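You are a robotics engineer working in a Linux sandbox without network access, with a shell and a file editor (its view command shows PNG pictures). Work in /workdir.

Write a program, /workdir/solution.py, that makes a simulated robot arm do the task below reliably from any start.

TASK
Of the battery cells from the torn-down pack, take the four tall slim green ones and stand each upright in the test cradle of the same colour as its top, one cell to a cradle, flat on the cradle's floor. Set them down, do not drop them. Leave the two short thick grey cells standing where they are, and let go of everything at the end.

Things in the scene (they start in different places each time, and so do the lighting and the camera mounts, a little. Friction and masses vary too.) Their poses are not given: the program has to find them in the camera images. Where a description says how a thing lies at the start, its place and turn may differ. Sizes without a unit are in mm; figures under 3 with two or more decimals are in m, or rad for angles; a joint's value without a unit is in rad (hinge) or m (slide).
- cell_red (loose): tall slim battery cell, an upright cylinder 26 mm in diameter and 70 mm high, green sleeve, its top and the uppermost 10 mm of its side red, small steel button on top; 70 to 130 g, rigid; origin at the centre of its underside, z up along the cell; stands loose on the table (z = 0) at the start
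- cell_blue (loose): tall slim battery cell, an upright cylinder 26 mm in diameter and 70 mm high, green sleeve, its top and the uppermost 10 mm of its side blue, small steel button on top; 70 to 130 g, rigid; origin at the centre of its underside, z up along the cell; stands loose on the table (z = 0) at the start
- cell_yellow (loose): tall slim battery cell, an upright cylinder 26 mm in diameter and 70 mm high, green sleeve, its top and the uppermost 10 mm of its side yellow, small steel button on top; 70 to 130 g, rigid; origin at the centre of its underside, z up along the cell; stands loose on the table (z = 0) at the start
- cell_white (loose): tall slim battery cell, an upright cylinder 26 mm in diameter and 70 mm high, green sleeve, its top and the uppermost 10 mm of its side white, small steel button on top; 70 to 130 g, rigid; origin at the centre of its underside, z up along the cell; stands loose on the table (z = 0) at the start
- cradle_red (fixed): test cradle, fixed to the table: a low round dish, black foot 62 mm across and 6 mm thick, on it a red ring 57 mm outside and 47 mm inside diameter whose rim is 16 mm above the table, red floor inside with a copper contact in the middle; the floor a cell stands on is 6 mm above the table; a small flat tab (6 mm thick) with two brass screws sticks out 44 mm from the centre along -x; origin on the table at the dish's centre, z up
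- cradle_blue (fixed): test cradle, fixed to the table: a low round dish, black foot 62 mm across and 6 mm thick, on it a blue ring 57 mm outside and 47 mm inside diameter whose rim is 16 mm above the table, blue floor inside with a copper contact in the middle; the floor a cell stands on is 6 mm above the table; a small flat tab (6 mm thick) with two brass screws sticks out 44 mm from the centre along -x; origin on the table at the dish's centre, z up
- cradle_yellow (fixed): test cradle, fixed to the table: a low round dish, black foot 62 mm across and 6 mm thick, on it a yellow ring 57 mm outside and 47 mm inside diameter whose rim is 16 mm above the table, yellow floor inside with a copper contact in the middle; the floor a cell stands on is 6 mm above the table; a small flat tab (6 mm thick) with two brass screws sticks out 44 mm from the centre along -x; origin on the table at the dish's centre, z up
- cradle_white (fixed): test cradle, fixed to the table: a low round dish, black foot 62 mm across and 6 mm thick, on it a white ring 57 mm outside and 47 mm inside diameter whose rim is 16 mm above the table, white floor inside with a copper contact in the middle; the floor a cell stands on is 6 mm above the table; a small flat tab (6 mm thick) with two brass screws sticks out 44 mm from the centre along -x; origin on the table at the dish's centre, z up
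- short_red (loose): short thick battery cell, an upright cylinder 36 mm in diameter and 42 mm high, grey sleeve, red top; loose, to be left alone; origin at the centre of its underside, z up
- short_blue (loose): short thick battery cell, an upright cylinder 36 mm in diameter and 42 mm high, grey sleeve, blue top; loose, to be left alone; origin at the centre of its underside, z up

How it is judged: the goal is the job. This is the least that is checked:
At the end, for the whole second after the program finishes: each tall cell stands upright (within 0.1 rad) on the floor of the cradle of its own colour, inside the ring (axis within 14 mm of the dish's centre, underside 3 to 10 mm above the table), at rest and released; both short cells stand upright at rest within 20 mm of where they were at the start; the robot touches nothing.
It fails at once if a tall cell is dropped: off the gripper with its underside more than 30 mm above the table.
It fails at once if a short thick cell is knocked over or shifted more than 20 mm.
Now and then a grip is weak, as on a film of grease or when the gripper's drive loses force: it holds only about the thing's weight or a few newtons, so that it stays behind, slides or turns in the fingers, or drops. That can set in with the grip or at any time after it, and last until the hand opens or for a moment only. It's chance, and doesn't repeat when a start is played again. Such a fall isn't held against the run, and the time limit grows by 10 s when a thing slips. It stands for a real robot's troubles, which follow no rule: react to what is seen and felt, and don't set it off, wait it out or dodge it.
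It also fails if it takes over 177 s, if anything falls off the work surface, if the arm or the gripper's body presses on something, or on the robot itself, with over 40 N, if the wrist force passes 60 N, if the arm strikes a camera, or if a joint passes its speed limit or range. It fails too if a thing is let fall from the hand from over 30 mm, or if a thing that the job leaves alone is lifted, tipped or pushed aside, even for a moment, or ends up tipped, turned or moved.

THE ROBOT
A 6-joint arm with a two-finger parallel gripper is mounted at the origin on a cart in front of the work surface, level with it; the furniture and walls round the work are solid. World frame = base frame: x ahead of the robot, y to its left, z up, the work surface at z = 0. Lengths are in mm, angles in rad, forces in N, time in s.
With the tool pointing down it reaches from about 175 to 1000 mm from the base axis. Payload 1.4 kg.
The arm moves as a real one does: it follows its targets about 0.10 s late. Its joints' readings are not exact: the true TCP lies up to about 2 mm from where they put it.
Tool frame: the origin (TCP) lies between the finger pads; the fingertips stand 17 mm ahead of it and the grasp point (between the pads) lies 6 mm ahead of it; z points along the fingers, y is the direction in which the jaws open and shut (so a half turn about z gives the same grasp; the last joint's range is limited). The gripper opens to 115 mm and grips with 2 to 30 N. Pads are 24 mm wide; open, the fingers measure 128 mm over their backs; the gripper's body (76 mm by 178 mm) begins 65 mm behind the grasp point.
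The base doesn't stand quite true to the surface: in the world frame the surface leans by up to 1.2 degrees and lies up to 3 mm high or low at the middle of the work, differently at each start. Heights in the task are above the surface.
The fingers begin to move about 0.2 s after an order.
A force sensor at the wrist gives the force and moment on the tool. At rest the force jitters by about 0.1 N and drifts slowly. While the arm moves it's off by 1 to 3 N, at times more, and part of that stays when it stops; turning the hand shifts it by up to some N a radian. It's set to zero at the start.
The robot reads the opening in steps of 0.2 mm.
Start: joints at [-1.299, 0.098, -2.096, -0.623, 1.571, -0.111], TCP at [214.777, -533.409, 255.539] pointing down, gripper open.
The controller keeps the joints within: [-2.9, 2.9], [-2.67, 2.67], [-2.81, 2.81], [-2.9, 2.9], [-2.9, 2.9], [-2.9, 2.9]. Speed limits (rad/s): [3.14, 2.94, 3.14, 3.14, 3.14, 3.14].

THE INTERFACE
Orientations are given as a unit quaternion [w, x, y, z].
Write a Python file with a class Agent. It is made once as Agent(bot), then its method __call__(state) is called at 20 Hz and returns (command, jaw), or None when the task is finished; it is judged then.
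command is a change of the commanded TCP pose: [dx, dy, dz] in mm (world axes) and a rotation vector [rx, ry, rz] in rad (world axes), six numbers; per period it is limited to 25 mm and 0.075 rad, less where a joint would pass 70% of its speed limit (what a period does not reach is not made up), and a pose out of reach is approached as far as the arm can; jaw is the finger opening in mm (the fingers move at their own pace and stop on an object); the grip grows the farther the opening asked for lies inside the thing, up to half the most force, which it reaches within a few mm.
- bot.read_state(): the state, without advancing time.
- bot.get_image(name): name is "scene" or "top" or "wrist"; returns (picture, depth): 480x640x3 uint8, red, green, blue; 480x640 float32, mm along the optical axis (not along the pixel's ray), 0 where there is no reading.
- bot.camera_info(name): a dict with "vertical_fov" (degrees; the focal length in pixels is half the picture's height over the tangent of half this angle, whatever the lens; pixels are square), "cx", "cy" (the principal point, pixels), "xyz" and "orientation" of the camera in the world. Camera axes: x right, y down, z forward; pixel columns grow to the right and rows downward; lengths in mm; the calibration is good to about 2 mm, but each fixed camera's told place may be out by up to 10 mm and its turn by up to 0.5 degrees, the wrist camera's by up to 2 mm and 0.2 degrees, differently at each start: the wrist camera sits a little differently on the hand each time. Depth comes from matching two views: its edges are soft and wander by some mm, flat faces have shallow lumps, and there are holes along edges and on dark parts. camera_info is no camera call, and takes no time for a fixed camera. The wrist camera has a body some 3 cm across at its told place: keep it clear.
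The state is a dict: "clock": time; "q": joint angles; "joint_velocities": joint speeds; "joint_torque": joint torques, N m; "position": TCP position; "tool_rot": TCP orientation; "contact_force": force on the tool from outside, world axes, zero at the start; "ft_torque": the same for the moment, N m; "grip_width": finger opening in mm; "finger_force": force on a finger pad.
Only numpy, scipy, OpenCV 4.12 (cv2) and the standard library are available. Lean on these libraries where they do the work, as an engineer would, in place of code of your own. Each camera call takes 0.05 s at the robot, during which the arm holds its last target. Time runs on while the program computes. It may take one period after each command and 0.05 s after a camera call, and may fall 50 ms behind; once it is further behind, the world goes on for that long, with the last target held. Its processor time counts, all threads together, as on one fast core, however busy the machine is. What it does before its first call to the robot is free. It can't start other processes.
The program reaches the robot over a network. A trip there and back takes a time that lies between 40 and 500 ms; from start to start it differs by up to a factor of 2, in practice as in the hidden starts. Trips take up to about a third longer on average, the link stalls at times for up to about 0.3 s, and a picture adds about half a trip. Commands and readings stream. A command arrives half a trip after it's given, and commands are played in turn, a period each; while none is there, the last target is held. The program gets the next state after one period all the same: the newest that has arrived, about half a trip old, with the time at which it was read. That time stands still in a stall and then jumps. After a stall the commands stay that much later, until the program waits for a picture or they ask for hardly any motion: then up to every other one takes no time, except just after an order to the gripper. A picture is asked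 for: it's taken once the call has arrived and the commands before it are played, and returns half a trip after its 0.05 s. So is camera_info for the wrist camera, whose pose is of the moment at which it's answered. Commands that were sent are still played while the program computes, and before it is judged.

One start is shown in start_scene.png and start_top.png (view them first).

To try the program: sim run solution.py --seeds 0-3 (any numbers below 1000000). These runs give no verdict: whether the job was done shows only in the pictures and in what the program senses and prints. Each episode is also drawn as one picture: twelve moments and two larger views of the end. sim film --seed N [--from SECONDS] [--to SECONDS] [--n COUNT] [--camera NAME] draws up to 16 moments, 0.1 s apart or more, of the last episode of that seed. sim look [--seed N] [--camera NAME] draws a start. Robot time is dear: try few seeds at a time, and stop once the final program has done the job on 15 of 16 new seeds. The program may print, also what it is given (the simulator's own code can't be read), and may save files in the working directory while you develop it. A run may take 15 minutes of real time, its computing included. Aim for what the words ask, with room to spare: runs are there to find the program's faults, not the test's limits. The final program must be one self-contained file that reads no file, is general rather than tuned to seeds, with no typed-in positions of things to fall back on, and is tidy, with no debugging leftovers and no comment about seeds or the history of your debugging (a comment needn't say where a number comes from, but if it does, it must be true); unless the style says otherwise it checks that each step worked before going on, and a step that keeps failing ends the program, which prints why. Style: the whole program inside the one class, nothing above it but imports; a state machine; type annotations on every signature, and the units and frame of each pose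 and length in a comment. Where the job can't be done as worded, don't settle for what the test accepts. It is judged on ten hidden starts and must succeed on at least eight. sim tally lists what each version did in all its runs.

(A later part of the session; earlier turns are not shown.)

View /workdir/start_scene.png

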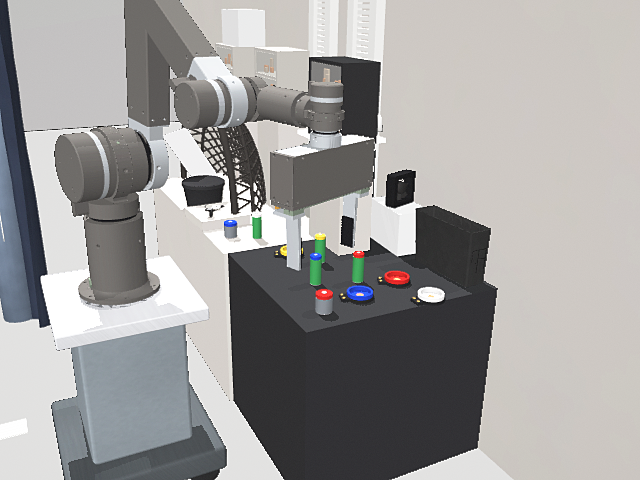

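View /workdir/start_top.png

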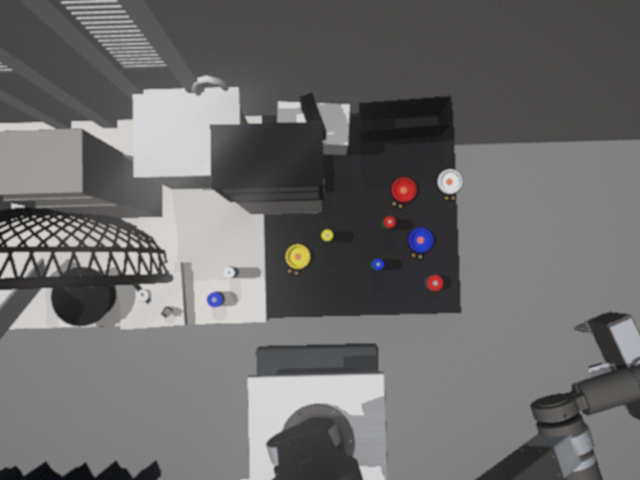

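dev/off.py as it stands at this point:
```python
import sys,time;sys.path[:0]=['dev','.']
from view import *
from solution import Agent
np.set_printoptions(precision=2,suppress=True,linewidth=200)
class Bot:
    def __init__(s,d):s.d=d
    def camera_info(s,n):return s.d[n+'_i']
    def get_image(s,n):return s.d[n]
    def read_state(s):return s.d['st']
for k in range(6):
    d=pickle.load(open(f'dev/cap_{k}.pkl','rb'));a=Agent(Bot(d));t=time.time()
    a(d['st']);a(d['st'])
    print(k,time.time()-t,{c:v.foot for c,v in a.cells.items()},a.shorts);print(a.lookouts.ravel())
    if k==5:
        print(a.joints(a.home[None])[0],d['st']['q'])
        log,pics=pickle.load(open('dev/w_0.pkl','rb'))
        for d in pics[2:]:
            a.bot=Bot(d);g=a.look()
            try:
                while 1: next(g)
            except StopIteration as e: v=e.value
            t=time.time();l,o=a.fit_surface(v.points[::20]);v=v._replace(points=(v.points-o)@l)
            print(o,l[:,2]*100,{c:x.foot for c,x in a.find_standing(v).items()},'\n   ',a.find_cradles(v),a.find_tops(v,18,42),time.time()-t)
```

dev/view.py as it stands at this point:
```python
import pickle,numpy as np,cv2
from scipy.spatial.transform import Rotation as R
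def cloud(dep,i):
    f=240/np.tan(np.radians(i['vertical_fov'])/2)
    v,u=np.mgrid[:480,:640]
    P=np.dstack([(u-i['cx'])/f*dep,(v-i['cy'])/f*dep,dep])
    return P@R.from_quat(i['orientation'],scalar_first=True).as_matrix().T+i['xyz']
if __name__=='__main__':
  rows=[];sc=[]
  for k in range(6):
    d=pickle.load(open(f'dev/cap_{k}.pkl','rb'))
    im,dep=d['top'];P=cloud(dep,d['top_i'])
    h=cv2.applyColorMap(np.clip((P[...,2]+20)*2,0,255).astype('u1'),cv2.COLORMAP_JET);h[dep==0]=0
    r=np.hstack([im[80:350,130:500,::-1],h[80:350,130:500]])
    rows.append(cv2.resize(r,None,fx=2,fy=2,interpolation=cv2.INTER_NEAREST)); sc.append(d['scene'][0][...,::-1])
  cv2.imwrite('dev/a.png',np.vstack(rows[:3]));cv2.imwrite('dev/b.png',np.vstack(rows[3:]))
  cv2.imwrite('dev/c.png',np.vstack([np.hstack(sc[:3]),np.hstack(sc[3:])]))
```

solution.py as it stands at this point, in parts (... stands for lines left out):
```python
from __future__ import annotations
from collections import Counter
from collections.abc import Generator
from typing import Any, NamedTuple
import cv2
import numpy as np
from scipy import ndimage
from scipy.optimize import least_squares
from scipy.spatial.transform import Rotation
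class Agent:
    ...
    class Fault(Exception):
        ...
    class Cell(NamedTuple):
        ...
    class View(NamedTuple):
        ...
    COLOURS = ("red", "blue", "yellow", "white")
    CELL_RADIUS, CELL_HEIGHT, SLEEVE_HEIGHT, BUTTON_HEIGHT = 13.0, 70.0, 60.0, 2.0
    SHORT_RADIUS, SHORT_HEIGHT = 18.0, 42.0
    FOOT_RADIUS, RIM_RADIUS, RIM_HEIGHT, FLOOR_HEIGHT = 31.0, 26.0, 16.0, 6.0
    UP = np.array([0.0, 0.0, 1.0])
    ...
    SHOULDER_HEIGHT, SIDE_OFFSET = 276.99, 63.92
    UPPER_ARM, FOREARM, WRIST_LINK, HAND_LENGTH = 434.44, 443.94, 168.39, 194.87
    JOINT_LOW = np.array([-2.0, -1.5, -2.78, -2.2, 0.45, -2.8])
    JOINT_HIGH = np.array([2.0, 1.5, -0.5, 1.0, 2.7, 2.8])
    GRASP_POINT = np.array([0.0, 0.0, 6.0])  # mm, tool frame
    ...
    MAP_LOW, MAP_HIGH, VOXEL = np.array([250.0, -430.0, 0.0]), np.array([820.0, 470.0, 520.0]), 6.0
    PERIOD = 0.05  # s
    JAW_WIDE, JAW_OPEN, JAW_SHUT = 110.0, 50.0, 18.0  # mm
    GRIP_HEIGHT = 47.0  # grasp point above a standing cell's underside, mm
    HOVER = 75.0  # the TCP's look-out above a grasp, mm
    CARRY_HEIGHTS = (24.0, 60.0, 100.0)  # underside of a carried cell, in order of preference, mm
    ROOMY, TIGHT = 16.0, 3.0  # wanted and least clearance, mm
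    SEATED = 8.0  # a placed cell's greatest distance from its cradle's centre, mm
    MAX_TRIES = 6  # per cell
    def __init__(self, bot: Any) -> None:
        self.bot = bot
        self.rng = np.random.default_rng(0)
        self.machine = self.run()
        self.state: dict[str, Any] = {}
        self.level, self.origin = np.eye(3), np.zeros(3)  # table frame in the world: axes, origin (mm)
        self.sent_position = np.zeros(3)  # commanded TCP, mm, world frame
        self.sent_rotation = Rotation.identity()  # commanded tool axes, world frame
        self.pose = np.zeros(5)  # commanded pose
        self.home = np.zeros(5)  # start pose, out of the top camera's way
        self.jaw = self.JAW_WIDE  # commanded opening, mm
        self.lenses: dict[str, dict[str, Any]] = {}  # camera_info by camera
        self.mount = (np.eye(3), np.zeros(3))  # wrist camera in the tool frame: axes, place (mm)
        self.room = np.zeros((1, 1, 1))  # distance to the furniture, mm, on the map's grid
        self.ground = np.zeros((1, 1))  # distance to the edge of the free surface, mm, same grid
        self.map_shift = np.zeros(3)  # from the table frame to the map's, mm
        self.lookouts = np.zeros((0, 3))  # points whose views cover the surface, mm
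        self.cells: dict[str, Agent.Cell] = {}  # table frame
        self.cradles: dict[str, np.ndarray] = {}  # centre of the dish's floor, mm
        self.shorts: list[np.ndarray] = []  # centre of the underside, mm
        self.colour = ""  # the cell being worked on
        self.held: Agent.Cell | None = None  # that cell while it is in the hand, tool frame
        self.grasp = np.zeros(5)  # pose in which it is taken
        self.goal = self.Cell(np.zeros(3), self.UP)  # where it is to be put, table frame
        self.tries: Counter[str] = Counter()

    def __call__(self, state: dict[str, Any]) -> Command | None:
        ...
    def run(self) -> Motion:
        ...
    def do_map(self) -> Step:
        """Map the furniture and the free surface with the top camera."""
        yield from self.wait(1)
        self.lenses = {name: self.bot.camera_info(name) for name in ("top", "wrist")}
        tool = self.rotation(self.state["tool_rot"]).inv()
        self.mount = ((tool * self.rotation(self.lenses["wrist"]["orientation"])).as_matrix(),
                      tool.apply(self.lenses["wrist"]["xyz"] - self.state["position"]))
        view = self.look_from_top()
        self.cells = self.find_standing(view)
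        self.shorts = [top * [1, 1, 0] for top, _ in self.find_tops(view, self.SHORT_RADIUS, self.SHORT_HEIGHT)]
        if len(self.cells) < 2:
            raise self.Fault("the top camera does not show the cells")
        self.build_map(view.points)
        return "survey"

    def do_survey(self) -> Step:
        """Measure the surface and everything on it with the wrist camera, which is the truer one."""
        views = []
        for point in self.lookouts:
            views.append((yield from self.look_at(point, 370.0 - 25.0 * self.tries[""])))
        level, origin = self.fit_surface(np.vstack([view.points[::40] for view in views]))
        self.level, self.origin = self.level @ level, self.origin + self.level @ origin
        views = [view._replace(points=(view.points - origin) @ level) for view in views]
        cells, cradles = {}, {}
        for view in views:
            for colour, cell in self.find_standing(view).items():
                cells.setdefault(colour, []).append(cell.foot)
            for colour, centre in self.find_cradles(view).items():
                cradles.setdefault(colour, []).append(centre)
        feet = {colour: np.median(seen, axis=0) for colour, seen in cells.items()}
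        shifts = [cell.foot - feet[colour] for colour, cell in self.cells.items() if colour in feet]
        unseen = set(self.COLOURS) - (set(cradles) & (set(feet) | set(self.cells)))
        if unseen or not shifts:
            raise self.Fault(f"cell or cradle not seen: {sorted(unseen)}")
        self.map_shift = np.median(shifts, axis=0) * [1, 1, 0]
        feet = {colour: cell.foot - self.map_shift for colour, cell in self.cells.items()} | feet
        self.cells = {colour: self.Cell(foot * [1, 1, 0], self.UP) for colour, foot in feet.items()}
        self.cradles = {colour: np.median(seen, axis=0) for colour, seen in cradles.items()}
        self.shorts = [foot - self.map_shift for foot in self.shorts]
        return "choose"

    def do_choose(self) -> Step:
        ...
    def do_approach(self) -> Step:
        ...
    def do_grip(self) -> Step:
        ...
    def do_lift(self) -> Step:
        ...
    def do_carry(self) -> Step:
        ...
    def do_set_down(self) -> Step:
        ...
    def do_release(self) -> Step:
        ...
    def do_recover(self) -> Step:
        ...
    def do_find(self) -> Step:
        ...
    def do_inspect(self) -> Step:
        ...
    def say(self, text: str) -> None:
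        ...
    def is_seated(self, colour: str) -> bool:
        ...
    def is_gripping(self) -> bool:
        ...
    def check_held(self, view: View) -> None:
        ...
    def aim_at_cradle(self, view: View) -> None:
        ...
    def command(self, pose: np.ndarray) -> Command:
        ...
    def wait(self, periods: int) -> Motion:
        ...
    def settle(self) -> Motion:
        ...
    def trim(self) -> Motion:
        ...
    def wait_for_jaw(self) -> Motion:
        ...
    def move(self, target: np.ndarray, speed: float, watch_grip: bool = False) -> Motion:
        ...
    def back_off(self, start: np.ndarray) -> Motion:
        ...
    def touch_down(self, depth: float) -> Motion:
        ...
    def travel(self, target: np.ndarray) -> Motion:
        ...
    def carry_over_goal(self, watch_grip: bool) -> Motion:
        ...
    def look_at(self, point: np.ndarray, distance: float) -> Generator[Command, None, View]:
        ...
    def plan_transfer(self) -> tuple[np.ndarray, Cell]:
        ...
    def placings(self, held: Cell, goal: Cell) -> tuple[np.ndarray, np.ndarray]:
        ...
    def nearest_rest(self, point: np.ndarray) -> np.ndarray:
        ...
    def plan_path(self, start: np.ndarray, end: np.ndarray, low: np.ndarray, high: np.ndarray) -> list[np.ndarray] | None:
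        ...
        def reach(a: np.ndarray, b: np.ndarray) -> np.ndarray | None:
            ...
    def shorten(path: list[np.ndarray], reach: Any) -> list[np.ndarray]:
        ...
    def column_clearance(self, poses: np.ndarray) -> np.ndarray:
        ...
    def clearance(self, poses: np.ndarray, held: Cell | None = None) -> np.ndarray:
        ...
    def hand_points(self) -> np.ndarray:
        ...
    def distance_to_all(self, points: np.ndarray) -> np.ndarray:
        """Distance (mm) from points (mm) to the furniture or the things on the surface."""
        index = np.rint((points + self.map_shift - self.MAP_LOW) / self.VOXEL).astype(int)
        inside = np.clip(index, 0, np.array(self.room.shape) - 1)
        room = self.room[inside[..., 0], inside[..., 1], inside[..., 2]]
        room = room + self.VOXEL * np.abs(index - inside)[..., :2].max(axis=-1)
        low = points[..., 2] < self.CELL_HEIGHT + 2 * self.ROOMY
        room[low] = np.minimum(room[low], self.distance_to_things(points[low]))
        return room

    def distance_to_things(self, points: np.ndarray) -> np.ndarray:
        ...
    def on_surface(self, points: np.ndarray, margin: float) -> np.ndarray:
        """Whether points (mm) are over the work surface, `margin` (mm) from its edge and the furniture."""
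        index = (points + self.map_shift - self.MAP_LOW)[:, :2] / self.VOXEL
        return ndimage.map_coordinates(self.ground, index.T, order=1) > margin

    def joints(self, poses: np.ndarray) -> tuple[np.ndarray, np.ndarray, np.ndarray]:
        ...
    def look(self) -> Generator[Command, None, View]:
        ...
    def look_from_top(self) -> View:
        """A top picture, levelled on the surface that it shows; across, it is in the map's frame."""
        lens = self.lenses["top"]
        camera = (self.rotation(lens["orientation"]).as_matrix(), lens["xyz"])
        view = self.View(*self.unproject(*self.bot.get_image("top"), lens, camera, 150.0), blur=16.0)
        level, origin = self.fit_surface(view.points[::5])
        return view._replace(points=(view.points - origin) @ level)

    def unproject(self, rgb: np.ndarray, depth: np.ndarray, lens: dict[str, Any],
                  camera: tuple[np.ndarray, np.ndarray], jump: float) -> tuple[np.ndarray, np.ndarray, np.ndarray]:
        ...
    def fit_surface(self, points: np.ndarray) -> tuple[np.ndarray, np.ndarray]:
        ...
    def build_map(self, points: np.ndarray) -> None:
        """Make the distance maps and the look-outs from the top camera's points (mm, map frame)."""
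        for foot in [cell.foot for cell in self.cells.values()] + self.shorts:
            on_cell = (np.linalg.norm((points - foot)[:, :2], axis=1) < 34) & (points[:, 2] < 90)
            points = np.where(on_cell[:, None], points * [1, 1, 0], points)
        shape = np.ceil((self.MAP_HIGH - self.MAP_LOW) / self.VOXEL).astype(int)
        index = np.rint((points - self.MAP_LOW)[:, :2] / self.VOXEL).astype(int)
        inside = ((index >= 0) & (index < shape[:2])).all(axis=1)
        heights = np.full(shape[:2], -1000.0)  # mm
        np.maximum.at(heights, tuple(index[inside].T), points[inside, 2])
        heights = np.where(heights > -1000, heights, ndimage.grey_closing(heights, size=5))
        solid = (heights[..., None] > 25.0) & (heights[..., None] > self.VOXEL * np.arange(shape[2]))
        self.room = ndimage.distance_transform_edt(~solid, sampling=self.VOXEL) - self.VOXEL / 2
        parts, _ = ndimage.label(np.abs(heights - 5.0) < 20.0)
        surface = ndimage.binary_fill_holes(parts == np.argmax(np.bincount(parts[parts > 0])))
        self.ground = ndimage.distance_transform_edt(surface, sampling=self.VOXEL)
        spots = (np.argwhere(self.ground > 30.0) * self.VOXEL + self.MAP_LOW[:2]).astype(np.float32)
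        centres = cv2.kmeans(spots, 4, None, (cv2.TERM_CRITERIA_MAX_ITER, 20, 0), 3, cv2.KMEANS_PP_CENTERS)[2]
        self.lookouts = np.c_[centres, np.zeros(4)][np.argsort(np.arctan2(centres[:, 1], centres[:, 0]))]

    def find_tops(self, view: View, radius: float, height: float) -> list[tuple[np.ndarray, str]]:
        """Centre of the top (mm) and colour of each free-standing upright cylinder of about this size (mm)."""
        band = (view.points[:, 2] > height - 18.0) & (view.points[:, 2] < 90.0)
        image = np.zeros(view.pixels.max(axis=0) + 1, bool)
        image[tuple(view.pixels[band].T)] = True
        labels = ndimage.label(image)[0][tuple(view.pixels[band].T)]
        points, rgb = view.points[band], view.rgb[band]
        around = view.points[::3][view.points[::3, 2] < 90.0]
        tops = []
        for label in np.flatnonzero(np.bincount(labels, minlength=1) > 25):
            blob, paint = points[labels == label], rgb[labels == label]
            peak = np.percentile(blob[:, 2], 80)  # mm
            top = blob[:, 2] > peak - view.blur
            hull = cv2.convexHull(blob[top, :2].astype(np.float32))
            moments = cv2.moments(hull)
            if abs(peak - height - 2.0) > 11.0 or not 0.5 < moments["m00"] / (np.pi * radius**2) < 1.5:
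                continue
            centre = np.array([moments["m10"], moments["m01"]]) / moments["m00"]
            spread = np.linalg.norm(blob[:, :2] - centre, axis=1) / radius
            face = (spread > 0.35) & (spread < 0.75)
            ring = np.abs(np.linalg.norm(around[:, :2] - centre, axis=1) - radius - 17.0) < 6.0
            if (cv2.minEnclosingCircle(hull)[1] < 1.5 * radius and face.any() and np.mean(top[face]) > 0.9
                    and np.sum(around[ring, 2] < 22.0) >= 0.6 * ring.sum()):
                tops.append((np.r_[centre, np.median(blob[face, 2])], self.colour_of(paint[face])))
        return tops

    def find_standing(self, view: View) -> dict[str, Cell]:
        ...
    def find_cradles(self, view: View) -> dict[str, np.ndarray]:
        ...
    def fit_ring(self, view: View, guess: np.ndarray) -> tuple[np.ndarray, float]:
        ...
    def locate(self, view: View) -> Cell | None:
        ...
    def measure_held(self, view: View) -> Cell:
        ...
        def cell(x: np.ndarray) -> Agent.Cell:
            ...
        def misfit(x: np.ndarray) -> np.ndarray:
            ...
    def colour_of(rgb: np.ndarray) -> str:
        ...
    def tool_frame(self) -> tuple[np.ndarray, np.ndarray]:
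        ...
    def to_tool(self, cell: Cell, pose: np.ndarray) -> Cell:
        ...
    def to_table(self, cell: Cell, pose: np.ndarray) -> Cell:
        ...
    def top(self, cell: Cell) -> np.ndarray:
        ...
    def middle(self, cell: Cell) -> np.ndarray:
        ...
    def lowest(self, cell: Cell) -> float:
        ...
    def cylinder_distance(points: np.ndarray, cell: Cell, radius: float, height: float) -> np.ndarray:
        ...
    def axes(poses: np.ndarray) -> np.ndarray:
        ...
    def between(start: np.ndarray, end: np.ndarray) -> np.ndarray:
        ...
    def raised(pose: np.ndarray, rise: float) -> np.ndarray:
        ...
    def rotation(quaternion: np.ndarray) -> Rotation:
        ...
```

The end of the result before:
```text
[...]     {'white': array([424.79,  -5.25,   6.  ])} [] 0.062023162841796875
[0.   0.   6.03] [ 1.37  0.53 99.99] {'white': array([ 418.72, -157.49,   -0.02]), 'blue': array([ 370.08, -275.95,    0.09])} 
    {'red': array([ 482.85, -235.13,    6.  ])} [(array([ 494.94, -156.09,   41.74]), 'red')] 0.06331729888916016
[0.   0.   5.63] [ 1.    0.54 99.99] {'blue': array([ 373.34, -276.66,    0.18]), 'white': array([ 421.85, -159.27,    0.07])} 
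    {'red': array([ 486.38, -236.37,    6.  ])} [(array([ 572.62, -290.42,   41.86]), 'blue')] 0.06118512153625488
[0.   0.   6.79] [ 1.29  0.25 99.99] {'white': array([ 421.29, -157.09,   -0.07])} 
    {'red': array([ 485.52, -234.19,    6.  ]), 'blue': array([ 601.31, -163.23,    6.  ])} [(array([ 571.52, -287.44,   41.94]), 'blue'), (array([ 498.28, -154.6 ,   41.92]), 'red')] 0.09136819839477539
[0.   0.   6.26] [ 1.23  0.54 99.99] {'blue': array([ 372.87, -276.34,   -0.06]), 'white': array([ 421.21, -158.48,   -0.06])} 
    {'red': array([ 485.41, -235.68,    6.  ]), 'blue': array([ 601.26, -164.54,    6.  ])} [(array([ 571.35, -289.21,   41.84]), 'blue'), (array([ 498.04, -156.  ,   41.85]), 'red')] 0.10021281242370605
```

```bash
cd /workdir; python3 - <<'E'
s=open('solution.py').read()
def rep(a,b):
    global s
    assert a in s,a
    s=s.replace(a,b)
rep("""            if abs(peak - height - 2.0) > 11.0 or not 0.5 < moments["m00"] / (np.pi * radius**2) < 1.5:
""","""            size = np.sqrt(moments["m00"] / np.pi) - radius  # mm
            if abs(peak - height - 2.0) > 11.0 or not -1.0 - 0.3 * view.blur < size < 3.0:
""")
rep("""        self.map_shift = np.zeros(3)  # from the table frame to the map's, mm
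""","""        self.overview = np.zeros((0, 3))  # the top camera's first points, mm, as it places them
        self.top_error = np.zeros(3)  # how far the top camera misplaces things, mm
""")
rep("        self.build_map(view.points)\n","        self.overview = view.points\n        self.build_map(self.overview)\n")
rep("""        self.shorts = [foot - self.map_shift for foot in self.shorts]
""","""        shorts = [top * [1, 1, 0] for view in views for top, _ in self.find_tops(view, self.SHORT_RADIUS, self.SHORT_HEIGHT)]
        shorts += [foot - self.top_error for foot in self.shorts]
        self.shorts = [foot for i, foot in enumerate(shorts) if all(np.linalg.norm(foot - s) > 20 for s in shorts[:i])]
        self.build_map(self.overview - self.top_error)
""")
rep("(points + self.map_shift - self.MAP_LOW)","(points - self.MAP_LOW)")
s=s.replace("map_shift","top_error")
rep("(mm, map frame)","(mm)")
rep("levelled on the surface that it shows; across, it is in the map's frame.","levelled on the surface that it shows; sideways it is out by `top_error`.")
open('solution.py','w').write(s)
E
cat > dev/tail.py <<'E'

import pickle,os,time
np.set_printoptions(precision=2,suppress=True,linewidth=200)
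Base=Agent
class Agent(Base):
    VERBOSE=1
    def __init__(s,bot):
        super().__init__(bot); s.log=[]; s.pics=[]; s.tag=None; s.name=''
        gi=bot.get_image
        class B:
            def __getattr__(_,n): return getattr(bot,n)
            def get_image(_,n):
                r=gi(n); s.pics.append(dict(n=n,img=r,st=bot.read_state(),name=s.name,level=s.level,origin=s.origin,held=None if s.held is None else tuple(s.held),colour=s.colour,pose=s.pose,cells={k:tuple(v) for k,v in s.cells.items()},cradles=dict(s.cradles),shorts=s.shorts)); return r
        s.bot=B()
        for n in dir(s):
            if n.startswith('do_'):
                def w(f=getattr(s,n),n=n):
                    s.name=n
                    if s.VERBOSE>1: s.say(f'> {n} {s.colour} {s.pose}')
                    return (yield from f())
                setattr(s,n,w)
    def measure_held(s,v):
        h=super().measure_held(v)
        if s.VERBOSE>1: s.say(f'   held top {s.top(h)} ang {np.arctan2(h.axis[0],-h.axis[2]):.3f} was {s.top(s.held)} {np.arctan2(s.held.axis[0],-s.held.axis[2]):.3f} w {s.state["grip_width"]:.1f} f {s.state["finger_force"]:.1f}')
        return h
    def plan_path(s,*a):
        t=time.process_time();p=super().plan_path(*a)
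        if s.VERBOSE>1 or p is None: s.say(f'   path {None if p is None else len(p)} {time.process_time()-t:.2f}s room {s.clearance(np.array(a[:2]),s.held)}')
        return p
    def touch_down(s,d):
        z=s.pose[2]; yield from super().touch_down(d)
        if s.VERBOSE>1: s.say(f'   touch after {z-s.pose[2]:.1f}')
    def __call__(s,st):
        r=super().__call__(st); s.log.append((st,s.name,s.pose,s.jaw))
        if r is None:
            tag='%d'%(s.lenses['top']['xyz'][0]*100)
            print('tag',tag)
            pickle.dump(dict(log=s.log,pics=s.pics,lenses=s.lenses,mount=s.mount),open(f'/workdir/dev/r_{tag}.pkl','wb'))
        return r
E
cat > dev/go.sh <<'E'
#!/bin/bash
cd /workdir; (cat solution.py; sed "s/VERBOSE=1/VERBOSE=${2:-1}/" dev/tail.py; [ -n "$3" ] && cat $3) > dev/t.py; sim run dev/t.py --seeds $1
E
chmod +x dev/go.sh; python3 dev/off.py | head -12; dev/go.sh 1 2
```

```text
0 0.3672342300415039 {'white': array([ 590.95, -273.6 ,   -2.78]), 'yellow': array([ 555.61, -205.6 ,   -4.28]), 'red': array([ 468.35, -117.64,   -5.12]), 'blue': array([ 396.43, -288.27,   -4.6 ])} [array([424.26, 203.82,   0.  ]), array([347.55, 243.68,   0.  ])]
[ 410.88 -209.42    0.    582.73 -188.86    0.    416.62   -2.61    0.    438.13  208.11    0.  ]
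1 0.2927684783935547 {'white': array([ 552.08, -223.47,   -4.86]), 'blue': array([ 487.62, -198.35,   -5.76]), 'yellow': array([481.73, -35.25,  -5.69]), 'red': array([ 444.23, -154.55,   -4.39])} [array([394.66, 136.97,   0.  ]), array([ 323.18, -276.82,    0.  ])]
[ 406.57 -220.97    0.    576.77 -198.52    0.    407.28  -10.42    0.    429.54  199.6     0.  ]
2 0.32480573654174805 {'yellow': array([437.26,  33.26,  -4.03]), 'blue': array([ 428.39, -295.71,   -1.58]), 'red': array([ 424.06, -151.63,   -2.62]), 'white': array([ 362.59, -276.24,   -4.86])} [array([396.64, 182.48,   0.  ]), array([355.  , 274.57,   0.  ])]
[ 399.61 -201.      0.    570.65 -177.45    0.    402.29    6.37    0.    421.59  218.07    0.  ]
3 0.31667184829711914 {'red': array([ 538.68, -165.52,   -2.38]), 'white': array([429.69, -75.24,  -3.59]), 'blue': array([418.46, 258.35,  -3.19]), 'yellow': array([ 383.36, -251.35,   -4.85])} [array([456.46, 147.74,   0.  ]), array([449.75,  76.33,   0.  ])]
[ 410.98 -212.95    0.    581.11 -191.14    0.    413.53   -4.53    0.    438.36  206.7     0.  ]
4 0.27644824981689453 {'yellow': array([ 619.36, -285.03,   -5.33]), 'white': array([459.85, 149.76,  -4.44]), 'red': array([ 428.38, -122.15,   -4.78]), 'blue': array([418.21, 232.38,  -3.89])} [array([ 511.37, -159.36,    0.  ]), array([427.23,  75.87,   0.  ])]
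[ 404.45 -212.14    0.    573.35 -189.02    0.    406.57   -4.5     0.    430.96  206.61    0.  ]
5 0.2978932857513428 {'red': array([489.71, 211.66,  -4.08]), 'yellow': array([432.29,  73.24,  -5.61]), 'white': array([ 410.53, -152.6 ,   -3.93]), 'blue': array([ 361.82, -270.58,   -0.96])} [array([ 563.37, -285.14,    0.  ]), array([ 489.75, -149.16,    0.  ])]
[ 395.95 -208.84    0.    565.75 -185.42    0.    399.86    1.13    0.    422.77  210.07    0.  ]
seed 1: ran (74.94 s, 0.97 s of it while the program computed)
  peaks (forces smoothed over 0.04 s; joint_speed as a share of its limit): {'wrist_N': 7.2, 'joint_speed': 0.36}
  printed:
       0.0 s  > do_map  [ 214.57 -532.69  254.68   -1.19    0.  ]
       0.0 s  > do_survey  [ 214.57 -532.69  254.68   -1.19    0.  ]
       0.0 s     path 1 0.00s room [411.55 145.55]
       3.2 s     path 1 0.00s room [145.55  75.92]
       4.9 s     path 2 0.05s room [75.92 75.  ]
       7.7 s     path 1 0.00s room [75. 69.]
       9.5 s  > do_choose  [404.12 209.53 226.36   0.18   0.2 ]
      10.1 s  > do_approach yellow [404.12 209.53 226.36   0.18   0.2 ]
      10.1 s     path 1 0.00s room [75. 33.]
      12.0 s  > do_grip yellow [440.45  22.51 127.73   0.05   0.3 ]
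      15.4 s     held top [  6.61   0.   -16.16] ang 0.296 was [  6.8    0.   -15.97] 0.300 w 25.6 f 15.0
      15.4 s  > do_lift yellow [441.15  23.45  51.79   0.05   0.3 ]
      16.9 s     held top [  6.87   0.   -16.04] ang 0.302 was [  6.61   0.   -16.16] 0.296 w 25.6 f 15.0
      16.9 s  > do_carry yellow [441.15  23.45  76.73   0.05   0.3 ]
      16.9 s     path 1 0.00s room [33.  4.]
      18.6 s     held top [  6.81   0.   -16.07] ang 0.305 was [  6.87   0.   -16.04] 0.302 w 25.6 f 15.0
      18.6 s  > do_set_down yellow [482.54 -65.42  76.64   0.07   0.3 ]
      21.4 s     touch after 4.9
      21.4 s  > do_release yellow [483.16 -64.54  57.7    0.07   0.3 ]
      23.1 s  > do_find yellow [483.16 -64.54 132.     0.07   0.3 ]
      23.7 s  yellow stands in its cradle, 1.7 mm off centre
      23.7 s  > do_choose yellow [483.16 -64.54 132.     0.07   0.3 ]
      23.8 s  > do_approach red [483.16 -64.54 132.     0.07   0.3 ]
      23.8 s     path 1 0.00s room [ 9.   73.84]
      25.3 s  > do_grip red [ 428.43 -161.61  127.93   -0.36    0.15]
      28.3 s     held top [  2.63   0.   -16.69] ang 0.145 was [  3.44   0.   -16.74] 0.150 w 25.8 f 2.5
      28.3 s  > do_lift red [ 429.56 -160.87   52.15   -0.36    0.15]
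      28.3 s  lift red: the grip has given way
      28.3 s  > do_recover red [ 429.56 -160.87   52.15   -0.36    0.15]
      28.9 s     held top [  2.57   0.   -16.68] ang 0.145 was [  2.63   0.   -16.69] 0.145 w 25.8 f 2.5
      28.9 s  > do_release red [ 429.56 -160.87   52.15   -0.36    0.15]
      30.6 s  > do_find red [ 429.56 -160.87  132.     -0.36    0.15]
      31.2 s  > do_choose red [ 429.56 -160.87  132.     -0.36    0.15]
      31.3 s  > do_approach red [ 429.56 -160.87  132.     -0.36    0.15]
      31.3 s     path 1 0.00s room [72.18 70.24]
      32.1 s  > do_grip red [ 430.16 -159.44  127.32   -0.35    0.15]
      35.1 s     held top [  2.22   0.   -15.98] ang 0.143 was [  3.44   0.   -16.74] 0.150 w 25.6 f 15.0
      35.1 s  > do_lift red [ 430.25 -159.42   52.98   -0.35    0.15]
      36.5 s     held top [  2.61   0.   -15.89] ang 0.154 was [  2.22   0.   -15.98] 0.143 w 25.6 f 15.0
      36.5 s  > do_carry red [ 430.25 -159.42   76.93   -0.35    0.15]
      36.5 s     path 1 0.01s room [60.67  4.  ]
      38.9 s     held top [  2.54   0.   -15.88] ang 0.148 was [  2.61   0.   -15.89] 0.154 w 25.6 f 15.0
      38.9 s  > do_set_down red [ 625.67 -161.1    77.89   -0.05    0.15]
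      41.6 s     touch after 4.2
      41.6 s  > do_release red [ 625.94 -160.63   59.7    -0.05    0.15]
      43.3 s  > do_find red [ 625.94 -160.63  132.     -0.05    0.15]
      44.0 s  red stands in its cradle, 1.7 mm off centre
      44.0 s  > do_choose red [ 625.94 -160.63  132.     -0.05    0.15]
      44.0 s  > do_approach blue [ 625.94 -160.63  132.     -0.05    0.15]
      44.0 s     path 1 0.00s room [ 39.  192.9]
      46.0 s  > do_grip blue [ 434.17 -305.84  127.93   -0.61    0.15]
      49.0 s     held top [  2.75   0.   -16.87] ang 0.149 was [  3.44   0.   -16.74] 0.150 w 25.6 f 15.0
      49.0 s  > do_lift blue [ 436.03 -306.22   52.21   -0.61    0.15]
      50.5 s     held top [  2.56   0.   -16.93] ang 0.140 was [  2.75   0.   -16.87] 0.149 w 25.6 f 15.0
      50.5 s  > do_carry blue [ 436.03 -306.22   76.93   -0.61    0.15]
      50.5 s     path 1 0.00s room [43.29  4.  ]
      52.1 s     held top [  2.77   0.   -16.89] ang 0.141 was [  2.56   0.   -16.93] 0.140 w 25.6 f 15.0
      52.1 s  > do_set_down blue [ 486.68 -233.28   76.88   -0.65    0.14]
      54.8 s     touch after 4.2
      54.8 s  > do_release blue [ 488.41 -233.01   58.69   -0.65    0.14]
      56.5 s  > do_find blue [ 488.41 -233.01  132.     -0.65    0.14]
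      57.1 s  blue stands in its cradle, 2.1 mm off centre
      57.1 s  > do_choose blue [ 488.41 -233.01  132.     -0.65    0.14]
      57.1 s  > do_approach white [ 488.41 -233.01  132.     -0.65    0.14]
      57.1 s     path 1 0.00s room [103.32 210.65]
      58.7 s  > do_grip white [ 366.32 -285.45  127.93   -0.66    0.15]
      61.7 s     held top [  2.47   0.   -16.75] ang 0.137 was [  3.44   0.   -16.74] 0.150 w 25.6 f 15.0
      61.7 s  > do_lift white [ 367.6  -285.89   52.16   -0.66    0.15]
      63.1 s     held top [  2.69   0.   -16.67] ang 0.143 was [  2.47   0.   -16.75] 0.137 w 25.6 f 15.0
      63.1 s  > do_carry white [ 367.6  -285.89   76.93   -0.66    0.15]
      63.1 s     path 1 0.00s room [83.59  4.  ]
      65.5 s     held top [  2.55   0.   -16.69] ang 0.143 was [  2.69   0.   -16.67] 0.143 w 25.6 f 15.0
      65.5 s  > do_set_down white [ 569.85 -310.1    77.11   -0.7     0.14]
      68.3 s     touch after 4.0
      68.3 s  > do_release white [ 572.04 -310.74   59.13   -0.7     0.14]
      70.0 s  > do_find white [ 572.04 -310.74  132.     -0.7     0.14]
      70.6 s  white stands in its cradle, 1.9 mm off centre
      70.6 s  > do_choose white [ 572.04 -310.74  132.     -0.7     0.14]
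      70.6 s  > do_inspect  [ 572.04 -310.74  132.     -0.7     0.14]
      70.6 s     path 1 0.00s room [ 90.53 409.88]
      73.2 s  all four cells stand in their cradles
    tag 41060
seed 1 drawn, picture: /workdir/pics/film_8_1.png
1 run
```

View /workdir/pics/film_8_1.png

```bash
cd /workdir; cat > dev/show.py <<'E'
import sys;sys.path.insert(0,'dev')
from view import *
d=pickle.load(open(f'dev/r_{sys.argv[1]}.pkl','rb'));t0,t1=map(float,sys.argv[2:4])
ims=[]
for p in d['pics']:
    if t0<=p['st']['clock']<=t1:
        im=p['img'][0][...,::-1].copy();cv2.putText(im,f"{p['st']['clock']:.1f} {p['name']} {p['colour']}",(5,25),0,.8,(255,0,255),2);ims.append(cv2.resize(im,(480,360)))
ims=ims[:16]
while len(ims)%4: ims.append(0*ims[0])
cv2.imwrite('dev/a.png',np.vstack([np.hstack(ims[i:i+4]) for i in range(0,len(ims),4)]))
if len(sys.argv)>4:
  np.set_printoptions(precision=2,suppress=True,linewidth=200)
  a,b=map(float,sys.argv[4:6])
  for st,n,pose,jaw in d['log']:
    if a<=st['clock']<=b: print('%.2f'%st['clock'],n,pose,jaw,st['position'],st['contact_force'],'%.1f %.1f'%(st['grip_width'],st['finger_force']))
E
python3 dev/show.py 41060 10 32 19.5 23
```

View /workdir/dev/a.png

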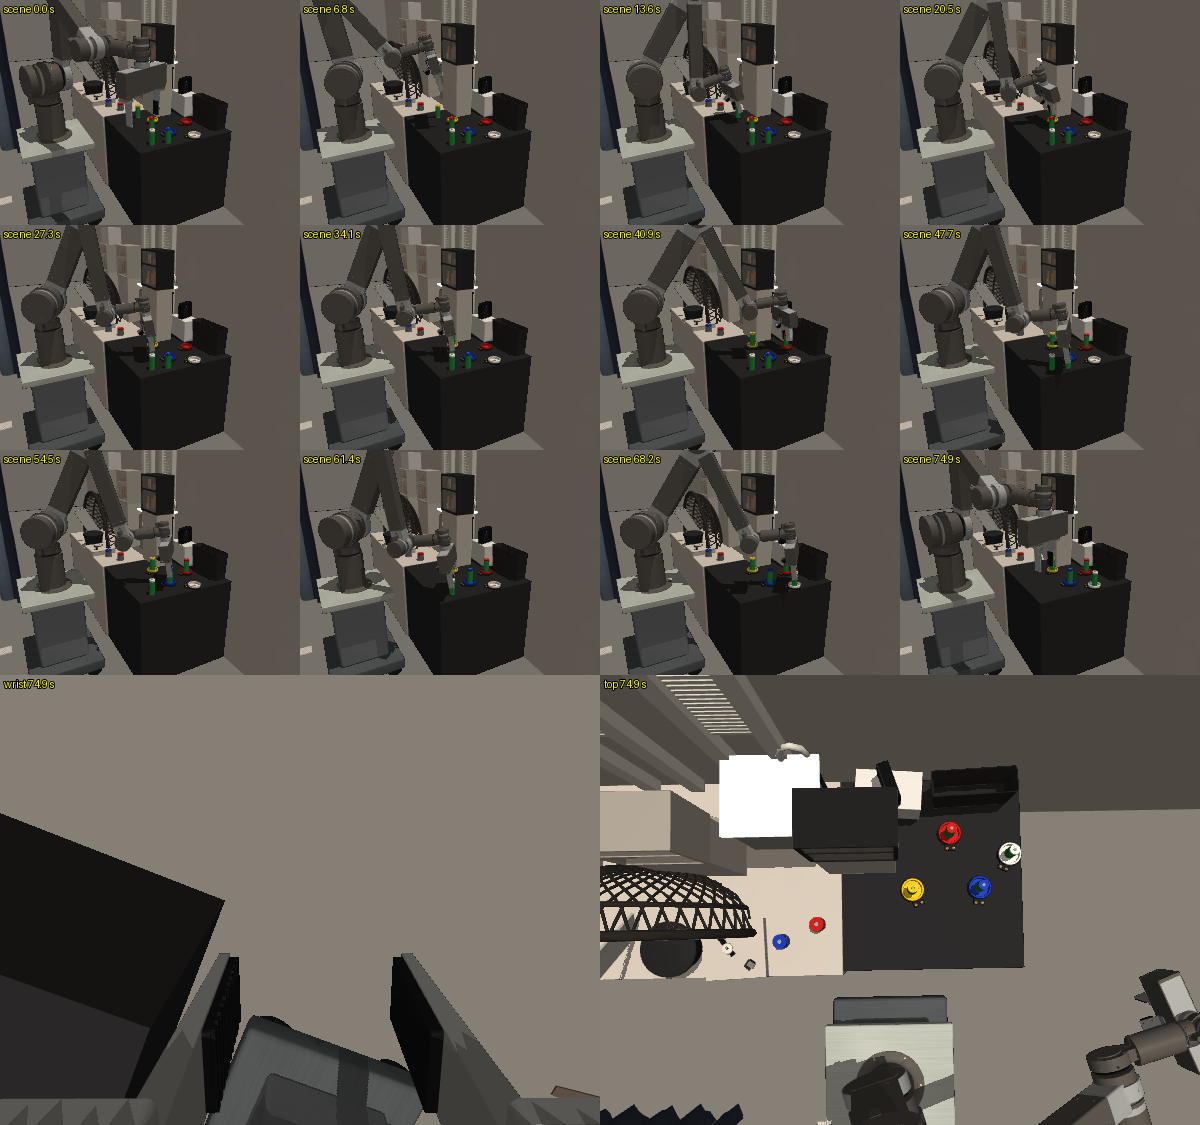

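```text
19.52 do_set_down [483.16 -64.54  62.63   0.07   0.3 ] 18.0 [483.24 -64.39  62.36] [ 0.43  5.24 -0.02] 25.6 15.0
19.57 do_set_down [483.16 -64.54  62.63   0.07   0.3 ] 18.0 [483.25 -64.38  61.54] [ 0.62  5.41 -0.06] 25.6 15.0
19.62 do_set_down [483.16 -64.54  62.63   0.07   0.3 ] 18.0 [483.36 -64.41  61.5 ] [0.31 5.09 0.02] 25.6 15.0
19.68 do_set_down [483.16 -64.54  62.43   0.07   0.3 ] 18.0 [483.49 -64.47  61.67] [0.14 5.33 0.29] 25.6 15.0
19.89 do_set_down [483.16 -64.54  62.23   0.07   0.3 ] 18.0 [483.84 -64.57  62.46] [ 0.42  5.48 -0.13] 25.6 15.0
19.94 do_set_down [483.16 -64.54  62.03   0.07   0.3 ] 18.0 [483.88 -64.56  62.58] [ 0.42  5.29 -0.  ] 25.6 15.0
19.99 do_set_down [483.16 -64.54  61.83   0.07   0.3 ] 18.0 [483.92 -64.58  62.65] [0.44 5.15 0.08] 25.6 15.0
20.04 do_set_down [483.16 -64.54  61.63   0.07   0.3 ] 18.0 [483.93 -64.58  62.65] [0.24 5.07 0.32] 25.6 15.0
20.09 do_set_down [483.16 -64.54  61.43   0.07   0.3 ] 18.0 [483.94 -64.63  62.69] [ 0.59  5.34 -0.1 ] 25.6 15.0
20.14 do_set_down [483.16 -64.54  61.23   0.07   0.3 ] 18.0 [484.02 -64.62  62.81] [0.22 5.2  0.16] 25.6 15.0
20.18 do_set_down [483.16 -64.54  61.03   0.07   0.3 ] 18.0 [484.15 -64.68  62.93] [0.39 5.13 0.04] 25.6 15.0
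20.24 do_set_down [483.16 -64.54  60.83   0.07   0.3 ] 18.0 [484.27 -64.69  62.96] [0.37 5.14 0.05] 25.6 15.0
20.28 do_set_down [483.16 -64.54  60.63   0.07   0.3 ] 18.0 [484.29 -64.72  62.81] [0.24 5.31 0.14] 25.6 15.0
20.34 do_set_down [483.16 -64.54  60.43   0.07   0.3 ] 18.0 [484.23 -64.71  62.4 ] [0.5  5.44 0.12] 25.6 15.0
20.37 do_set_down [483.16 -64.54  60.23   0.07   0.3 ] 18.0 [484.18 -64.67  62.19] [0.52 5.09 0.13] 25.6 15.0
20.44 do_set_down [483.16 -64.54  60.03   0.07   0.3 ] 18.0 [484.02 -64.6   61.57] [0.72 5.49 0.01] 25.6 15.0
20.49 do_set_down [483.16 -64.54  59.83   0.07   0.3 ] 18.0 [483.97 -64.62  61.26] [0.59 5.37 0.16] 25.6 15.0
20.54 do_set_down [483.16 -64.54  59.63   0.07   0.3 ] 18.0 [483.91 -64.59  60.96] [0.56 5.39 0.31] 25.6 15.0
20.58 do_set_down [483.16 -64.54  59.43   0.07   0.3 ] 18.0 [483.88 -64.58  60.73] [0.23 5.15 0.22] 25.6 15.0
20.64 do_set_down [483.16 -64.54  59.23   0.07   0.3 ] 18.0 [483.87 -64.64  60.47] [0.5  5.35 0.15] 25.6 15.0
20.69 do_set_down [483.16 -64.54  59.03   0.07   0.3 ] 18.0 [483.85 -64.67  60.25] [0.45 4.99 0.22] 25.6 15.0
20.74 do_set_down [483.16 -64.54  58.83   0.07   0.3 ] 18.0 [483.85 -64.7   60.06] [0.48 5.22 0.34] 25.6 15.0
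20.79 do_set_down [483.16 -64.54  58.63   0.07   0.3 ] 18.0 [483.87 -64.75  59.88] [0.46 5.43 0.51] 25.6 15.0
20.84 do_set_down [483.16 -64.54  58.43   0.07   0.3 ] 18.0 [483.87 -64.74  59.67] [0.43 5.13 0.35] 25.6 15.0
20.89 do_set_down [483.16 -64.54  58.23   0.07   0.3 ] 18.0 [483.83 -64.75  59.45] [0.29 5.16 0.12] 25.6 15.0
20.94 do_set_down [483.16 -64.54  58.03   0.07   0.3 ] 18.0 [483.84 -64.77  59.27] [0.47 5.24 0.03] 25.6 15.0
20.99 do_set_down [483.16 -64.54  57.83   0.07   0.3 ] 18.0 [483.84 -64.77  59.06] [ 0.61  5.23 -0.04] 25.6 15.0
21.04 do_set_down [483.16 -64.54  57.63   0.07   0.3 ] 18.0 [483.83 -64.76  58.86] [0.19 5.21 0.4 ] 25.6 15.0
21.08 do_set_down [483.16 -64.54  57.43   0.07   0.3 ] 18.0 [483.82 -64.76  58.68] [0.36 5.26 0.19] 25.6 15.0
21.14 do_set_down [483.16 -64.54  57.23   0.07   0.3 ] 18.0 [483.8  -64.76  58.43] [0.45 5.09 0.15] 25.6 15.0
21.19 do_set_down [483.16 -64.54  57.03   0.07   0.3 ] 18.0 [483.8  -64.77  58.25] [0.56 5.38 0.27] 25.6 15.0
21.24 do_set_down [483.16 -64.54  56.83   0.07   0.3 ] 18.0 [483.81 -64.77  58.05] [0.79 5.13 0.34] 25.6 15.0
21.29 do_set_down [483.16 -64.54  56.63   0.07   0.3 ] 18.0 [483.87 -64.79  57.91] [0.75 5.45 1.35] 25.6 15.0
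21.34 do_set_down [483.16 -64.54  56.43   0.07   0.3 ] 18.0 [483.97 -64.82  57.87] [0.02 5.48 2.17] 25.6 15.0
21.38 do_set_down [483.16 -64.54  57.7    0.07   0.3 ] 18.0 [484.12 -64.86  57.87] [0.1  5.24 3.33] 25.6 15.0
21.43 do_release [483.16 -64.54  57.7    0.07   0.3 ] 50.0 [484.27 -64.89  57.86] [-0.34  5.59  4.83] 25.6 15.0
21.49 do_release [483.16 -64.54  57.7    0.07   0.3 ] 50.0 [484.43 -64.95  57.83] [-0.49  5.62  6.18] 25.6 15.0
21.53 do_release [483.16 -64.54  57.7    0.07   0.3 ] 50.0 [484.54 -64.94  57.81] [-0.8   5.57  7.74] 25.6 15.0
21.59 do_release [483.16 -64.54  57.7    0.07   0.3 ] 50.0 [484.71 -65.01  57.8 ] [-0.5   5.65  8.77] 25.6 15.0
21.64 do_release [483.16 -64.54  57.7    0.07   0.3 ] 50.0 [484.75 -65.01  57.81] [-0.15  5.76  7.78] 25.6 15.0
21.69 do_release [483.16 -64.54  57.7    0.07   0.3 ] 50.0 [484.74 -65.01  57.86] [0.44 5.64 5.78] 25.6 15.0
21.74 do_release [483.16 -64.54  57.7    0.07   0.3 ] 50.0 [484.65 -64.97  57.86] [0.53 4.99 4.08] 25.6 15.0
21.79 do_release [483.16 -64.54  57.7    0.07   0.3 ] 50.0 [484.64 -64.99  57.89] [1.23 5.31 3.89] 25.6 15.0
21.84 do_release [483.16 -64.54  57.7    0.07   0.3 ] 50.0 [484.4  -64.91  57.65] [0.09 5.37 1.19] 27.4 0.0
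21.89 do_release [483.16 -64.54  57.81   0.07   0.3 ] 50.0 [484.   -64.79  57.21] [0.2  5.11 0.94] 33.1 0.0
22.12 do_release [483.16 -64.54  58.31   0.07   0.3 ] 50.0 [483.62 -64.67  57.2 ] [0.47 5.38 1.08] 49.7 0.0
22.17 do_release [483.16 -64.54  59.57   0.07   0.3 ] 50.0 [483.66 -64.72  57.33] [0.63 5.3  1.3 ] 49.8 0.0
22.21 do_release [483.16 -64.54  61.85   0.07   0.3 ] 50.0 [483.68 -64.72  57.41] [0.58 5.3  1.15] 50.0 0.0
22.27 do_release [483.16 -64.54  65.28   0.07   0.3 ] 50.0 [483.77 -64.73  57.49] [0.73 5.14 1.15] 50.0 0.0
22.32 do_release [483.16 -64.54  69.74   0.07   0.3 ] 50.0 [483.77 -64.73  57.58] [0.6  5.03 1.2 ] 50.0 0.0
22.37 do_release [483.16 -64.54  74.96   0.07   0.3 ] 50.0 [483.76 -64.74  57.67] [0.42 5.39 1.17] 50.0 0.0
22.42 do_release [483.16 -64.54  80.56   0.07   0.3 ] 50.0 [483.79 -64.75  58.08] [0.39 5.3  1.14] 50.0 0.0
22.47 do_release [483.16 -64.54  86.28   0.07   0.3 ] 50.0 [483.58 -64.7   58.71] [0.38 5.25 1.2 ] 50.0 0.0
22.52 do_release [483.16 -64.54  91.99   0.07   0.3 ] 50.0 [483.33 -64.63  60.18] [0.37 4.96 0.89] 50.0 0.0
22.57 do_release [483.16 -64.54  97.71   0.07   0.3 ] 50.0 [483.18 -64.56  62.93] [0.68 5.56 0.53] 50.0 0.0
22.62 do_release [483.16 -64.54 103.42   0.07   0.3 ] 50.0 [483.22 -64.59  67.08] [0.8  5.18 0.97] 50.0 0.0
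22.66 do_release [483.16 -64.54 109.14   0.07   0.3 ] 50.0 [483.34 -64.61  71.41] [0.68 4.8  1.16] 50.0 0.0
22.70 do_release [483.16 -64.54 114.74   0.07   0.3 ] 50.0 [483.61 -64.69  76.32] [0.21 4.49 1.07] 50.0 0.0
22.77 do_release [483.16 -64.54 119.96   0.07   0.3 ] 50.0 [484.02 -64.82  84.68] [0.3  5.28 1.62] 50.0 0.0
22.82 do_release [483.16 -64.54 124.42   0.07   0.3 ] 50.0 [484.27 -64.93  90.96] [0.64 5.14 1.35] 50.0 0.0
22.85 do_release [483.16 -64.54 127.85   0.07   0.3 ] 50.0 [484.42 -64.99  95.03] [0.87 5.39 1.02] 50.0 0.0
22.91 do_release [483.16 -64.54 130.13   0.07   0.3 ] 50.0 [484.59 -65.05 101.96] [0.85 5.43 1.13] 50.0 0.0
22.97 do_release [483.16 -64.54 131.39   0.07   0.3 ] 50.0 [484.73 -65.08 108.69] [0.7  5.55 1.34] 50.0 0.0
```

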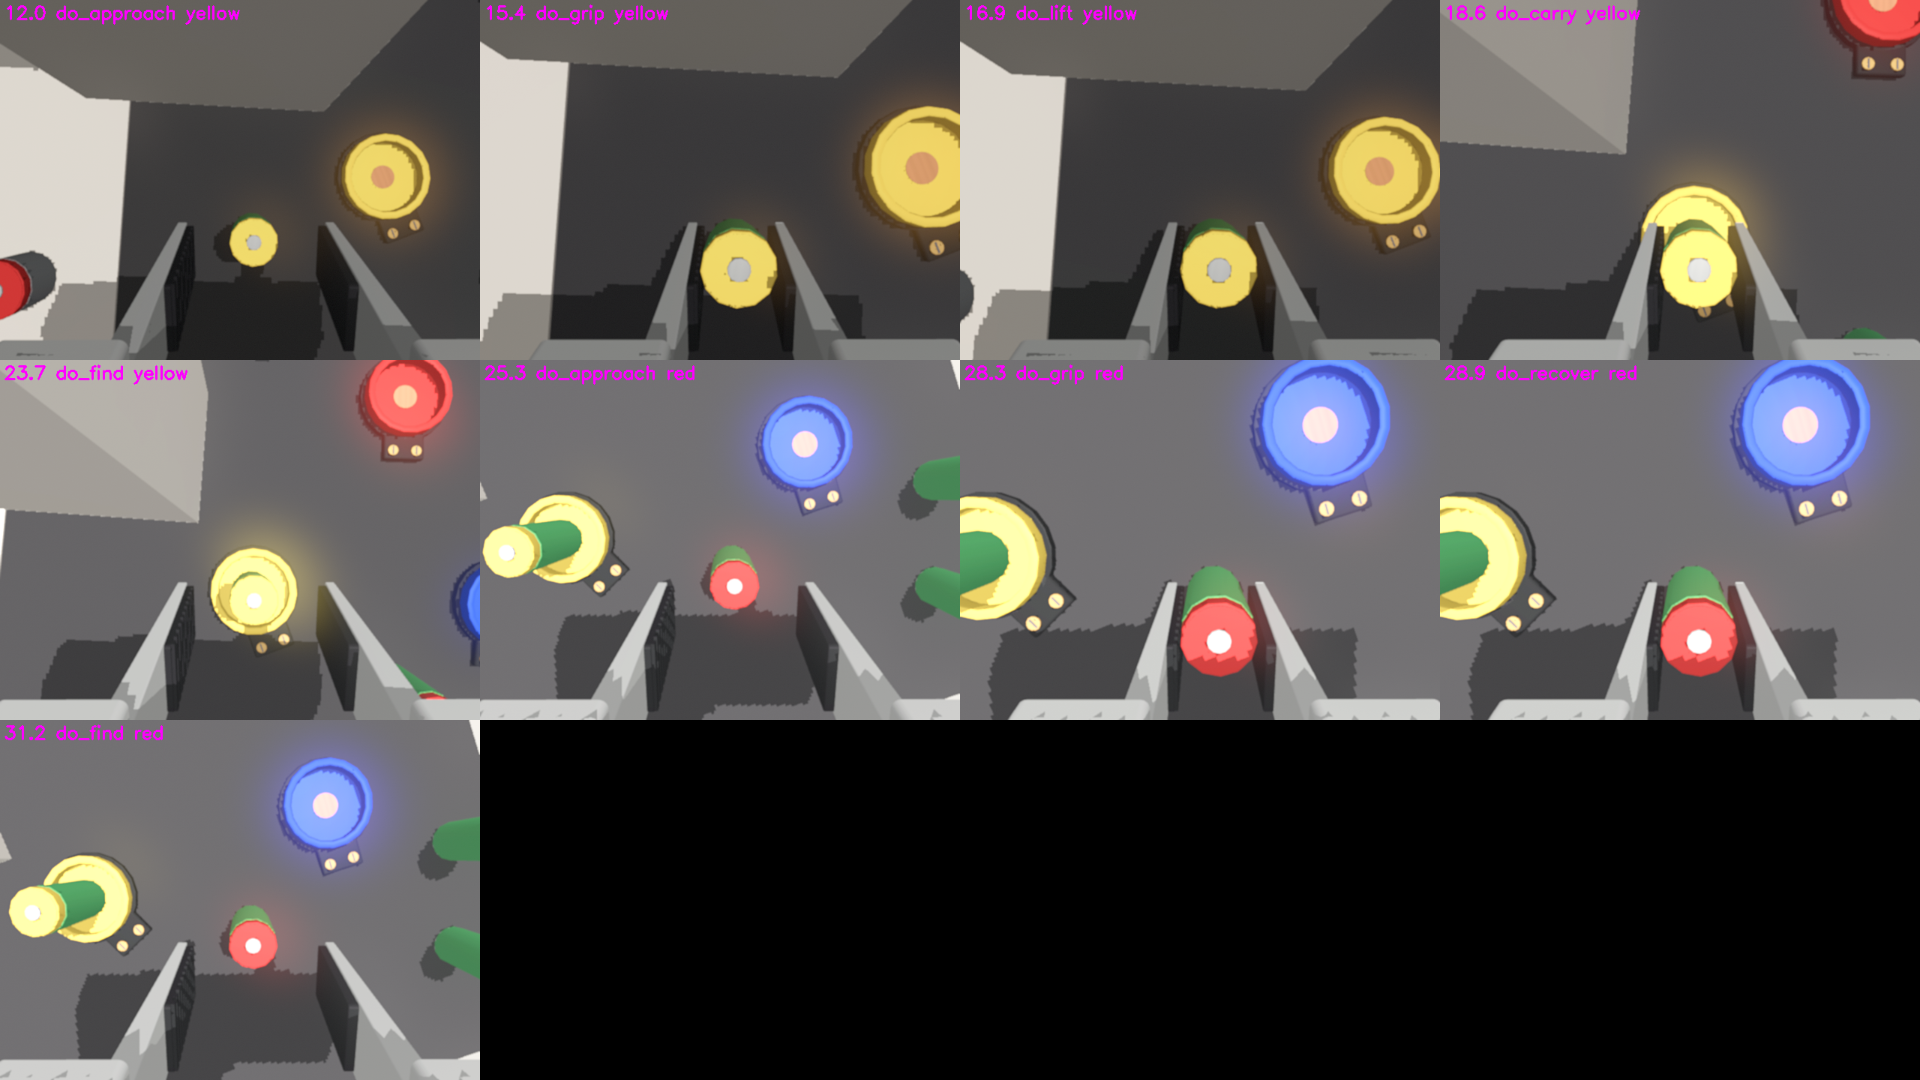

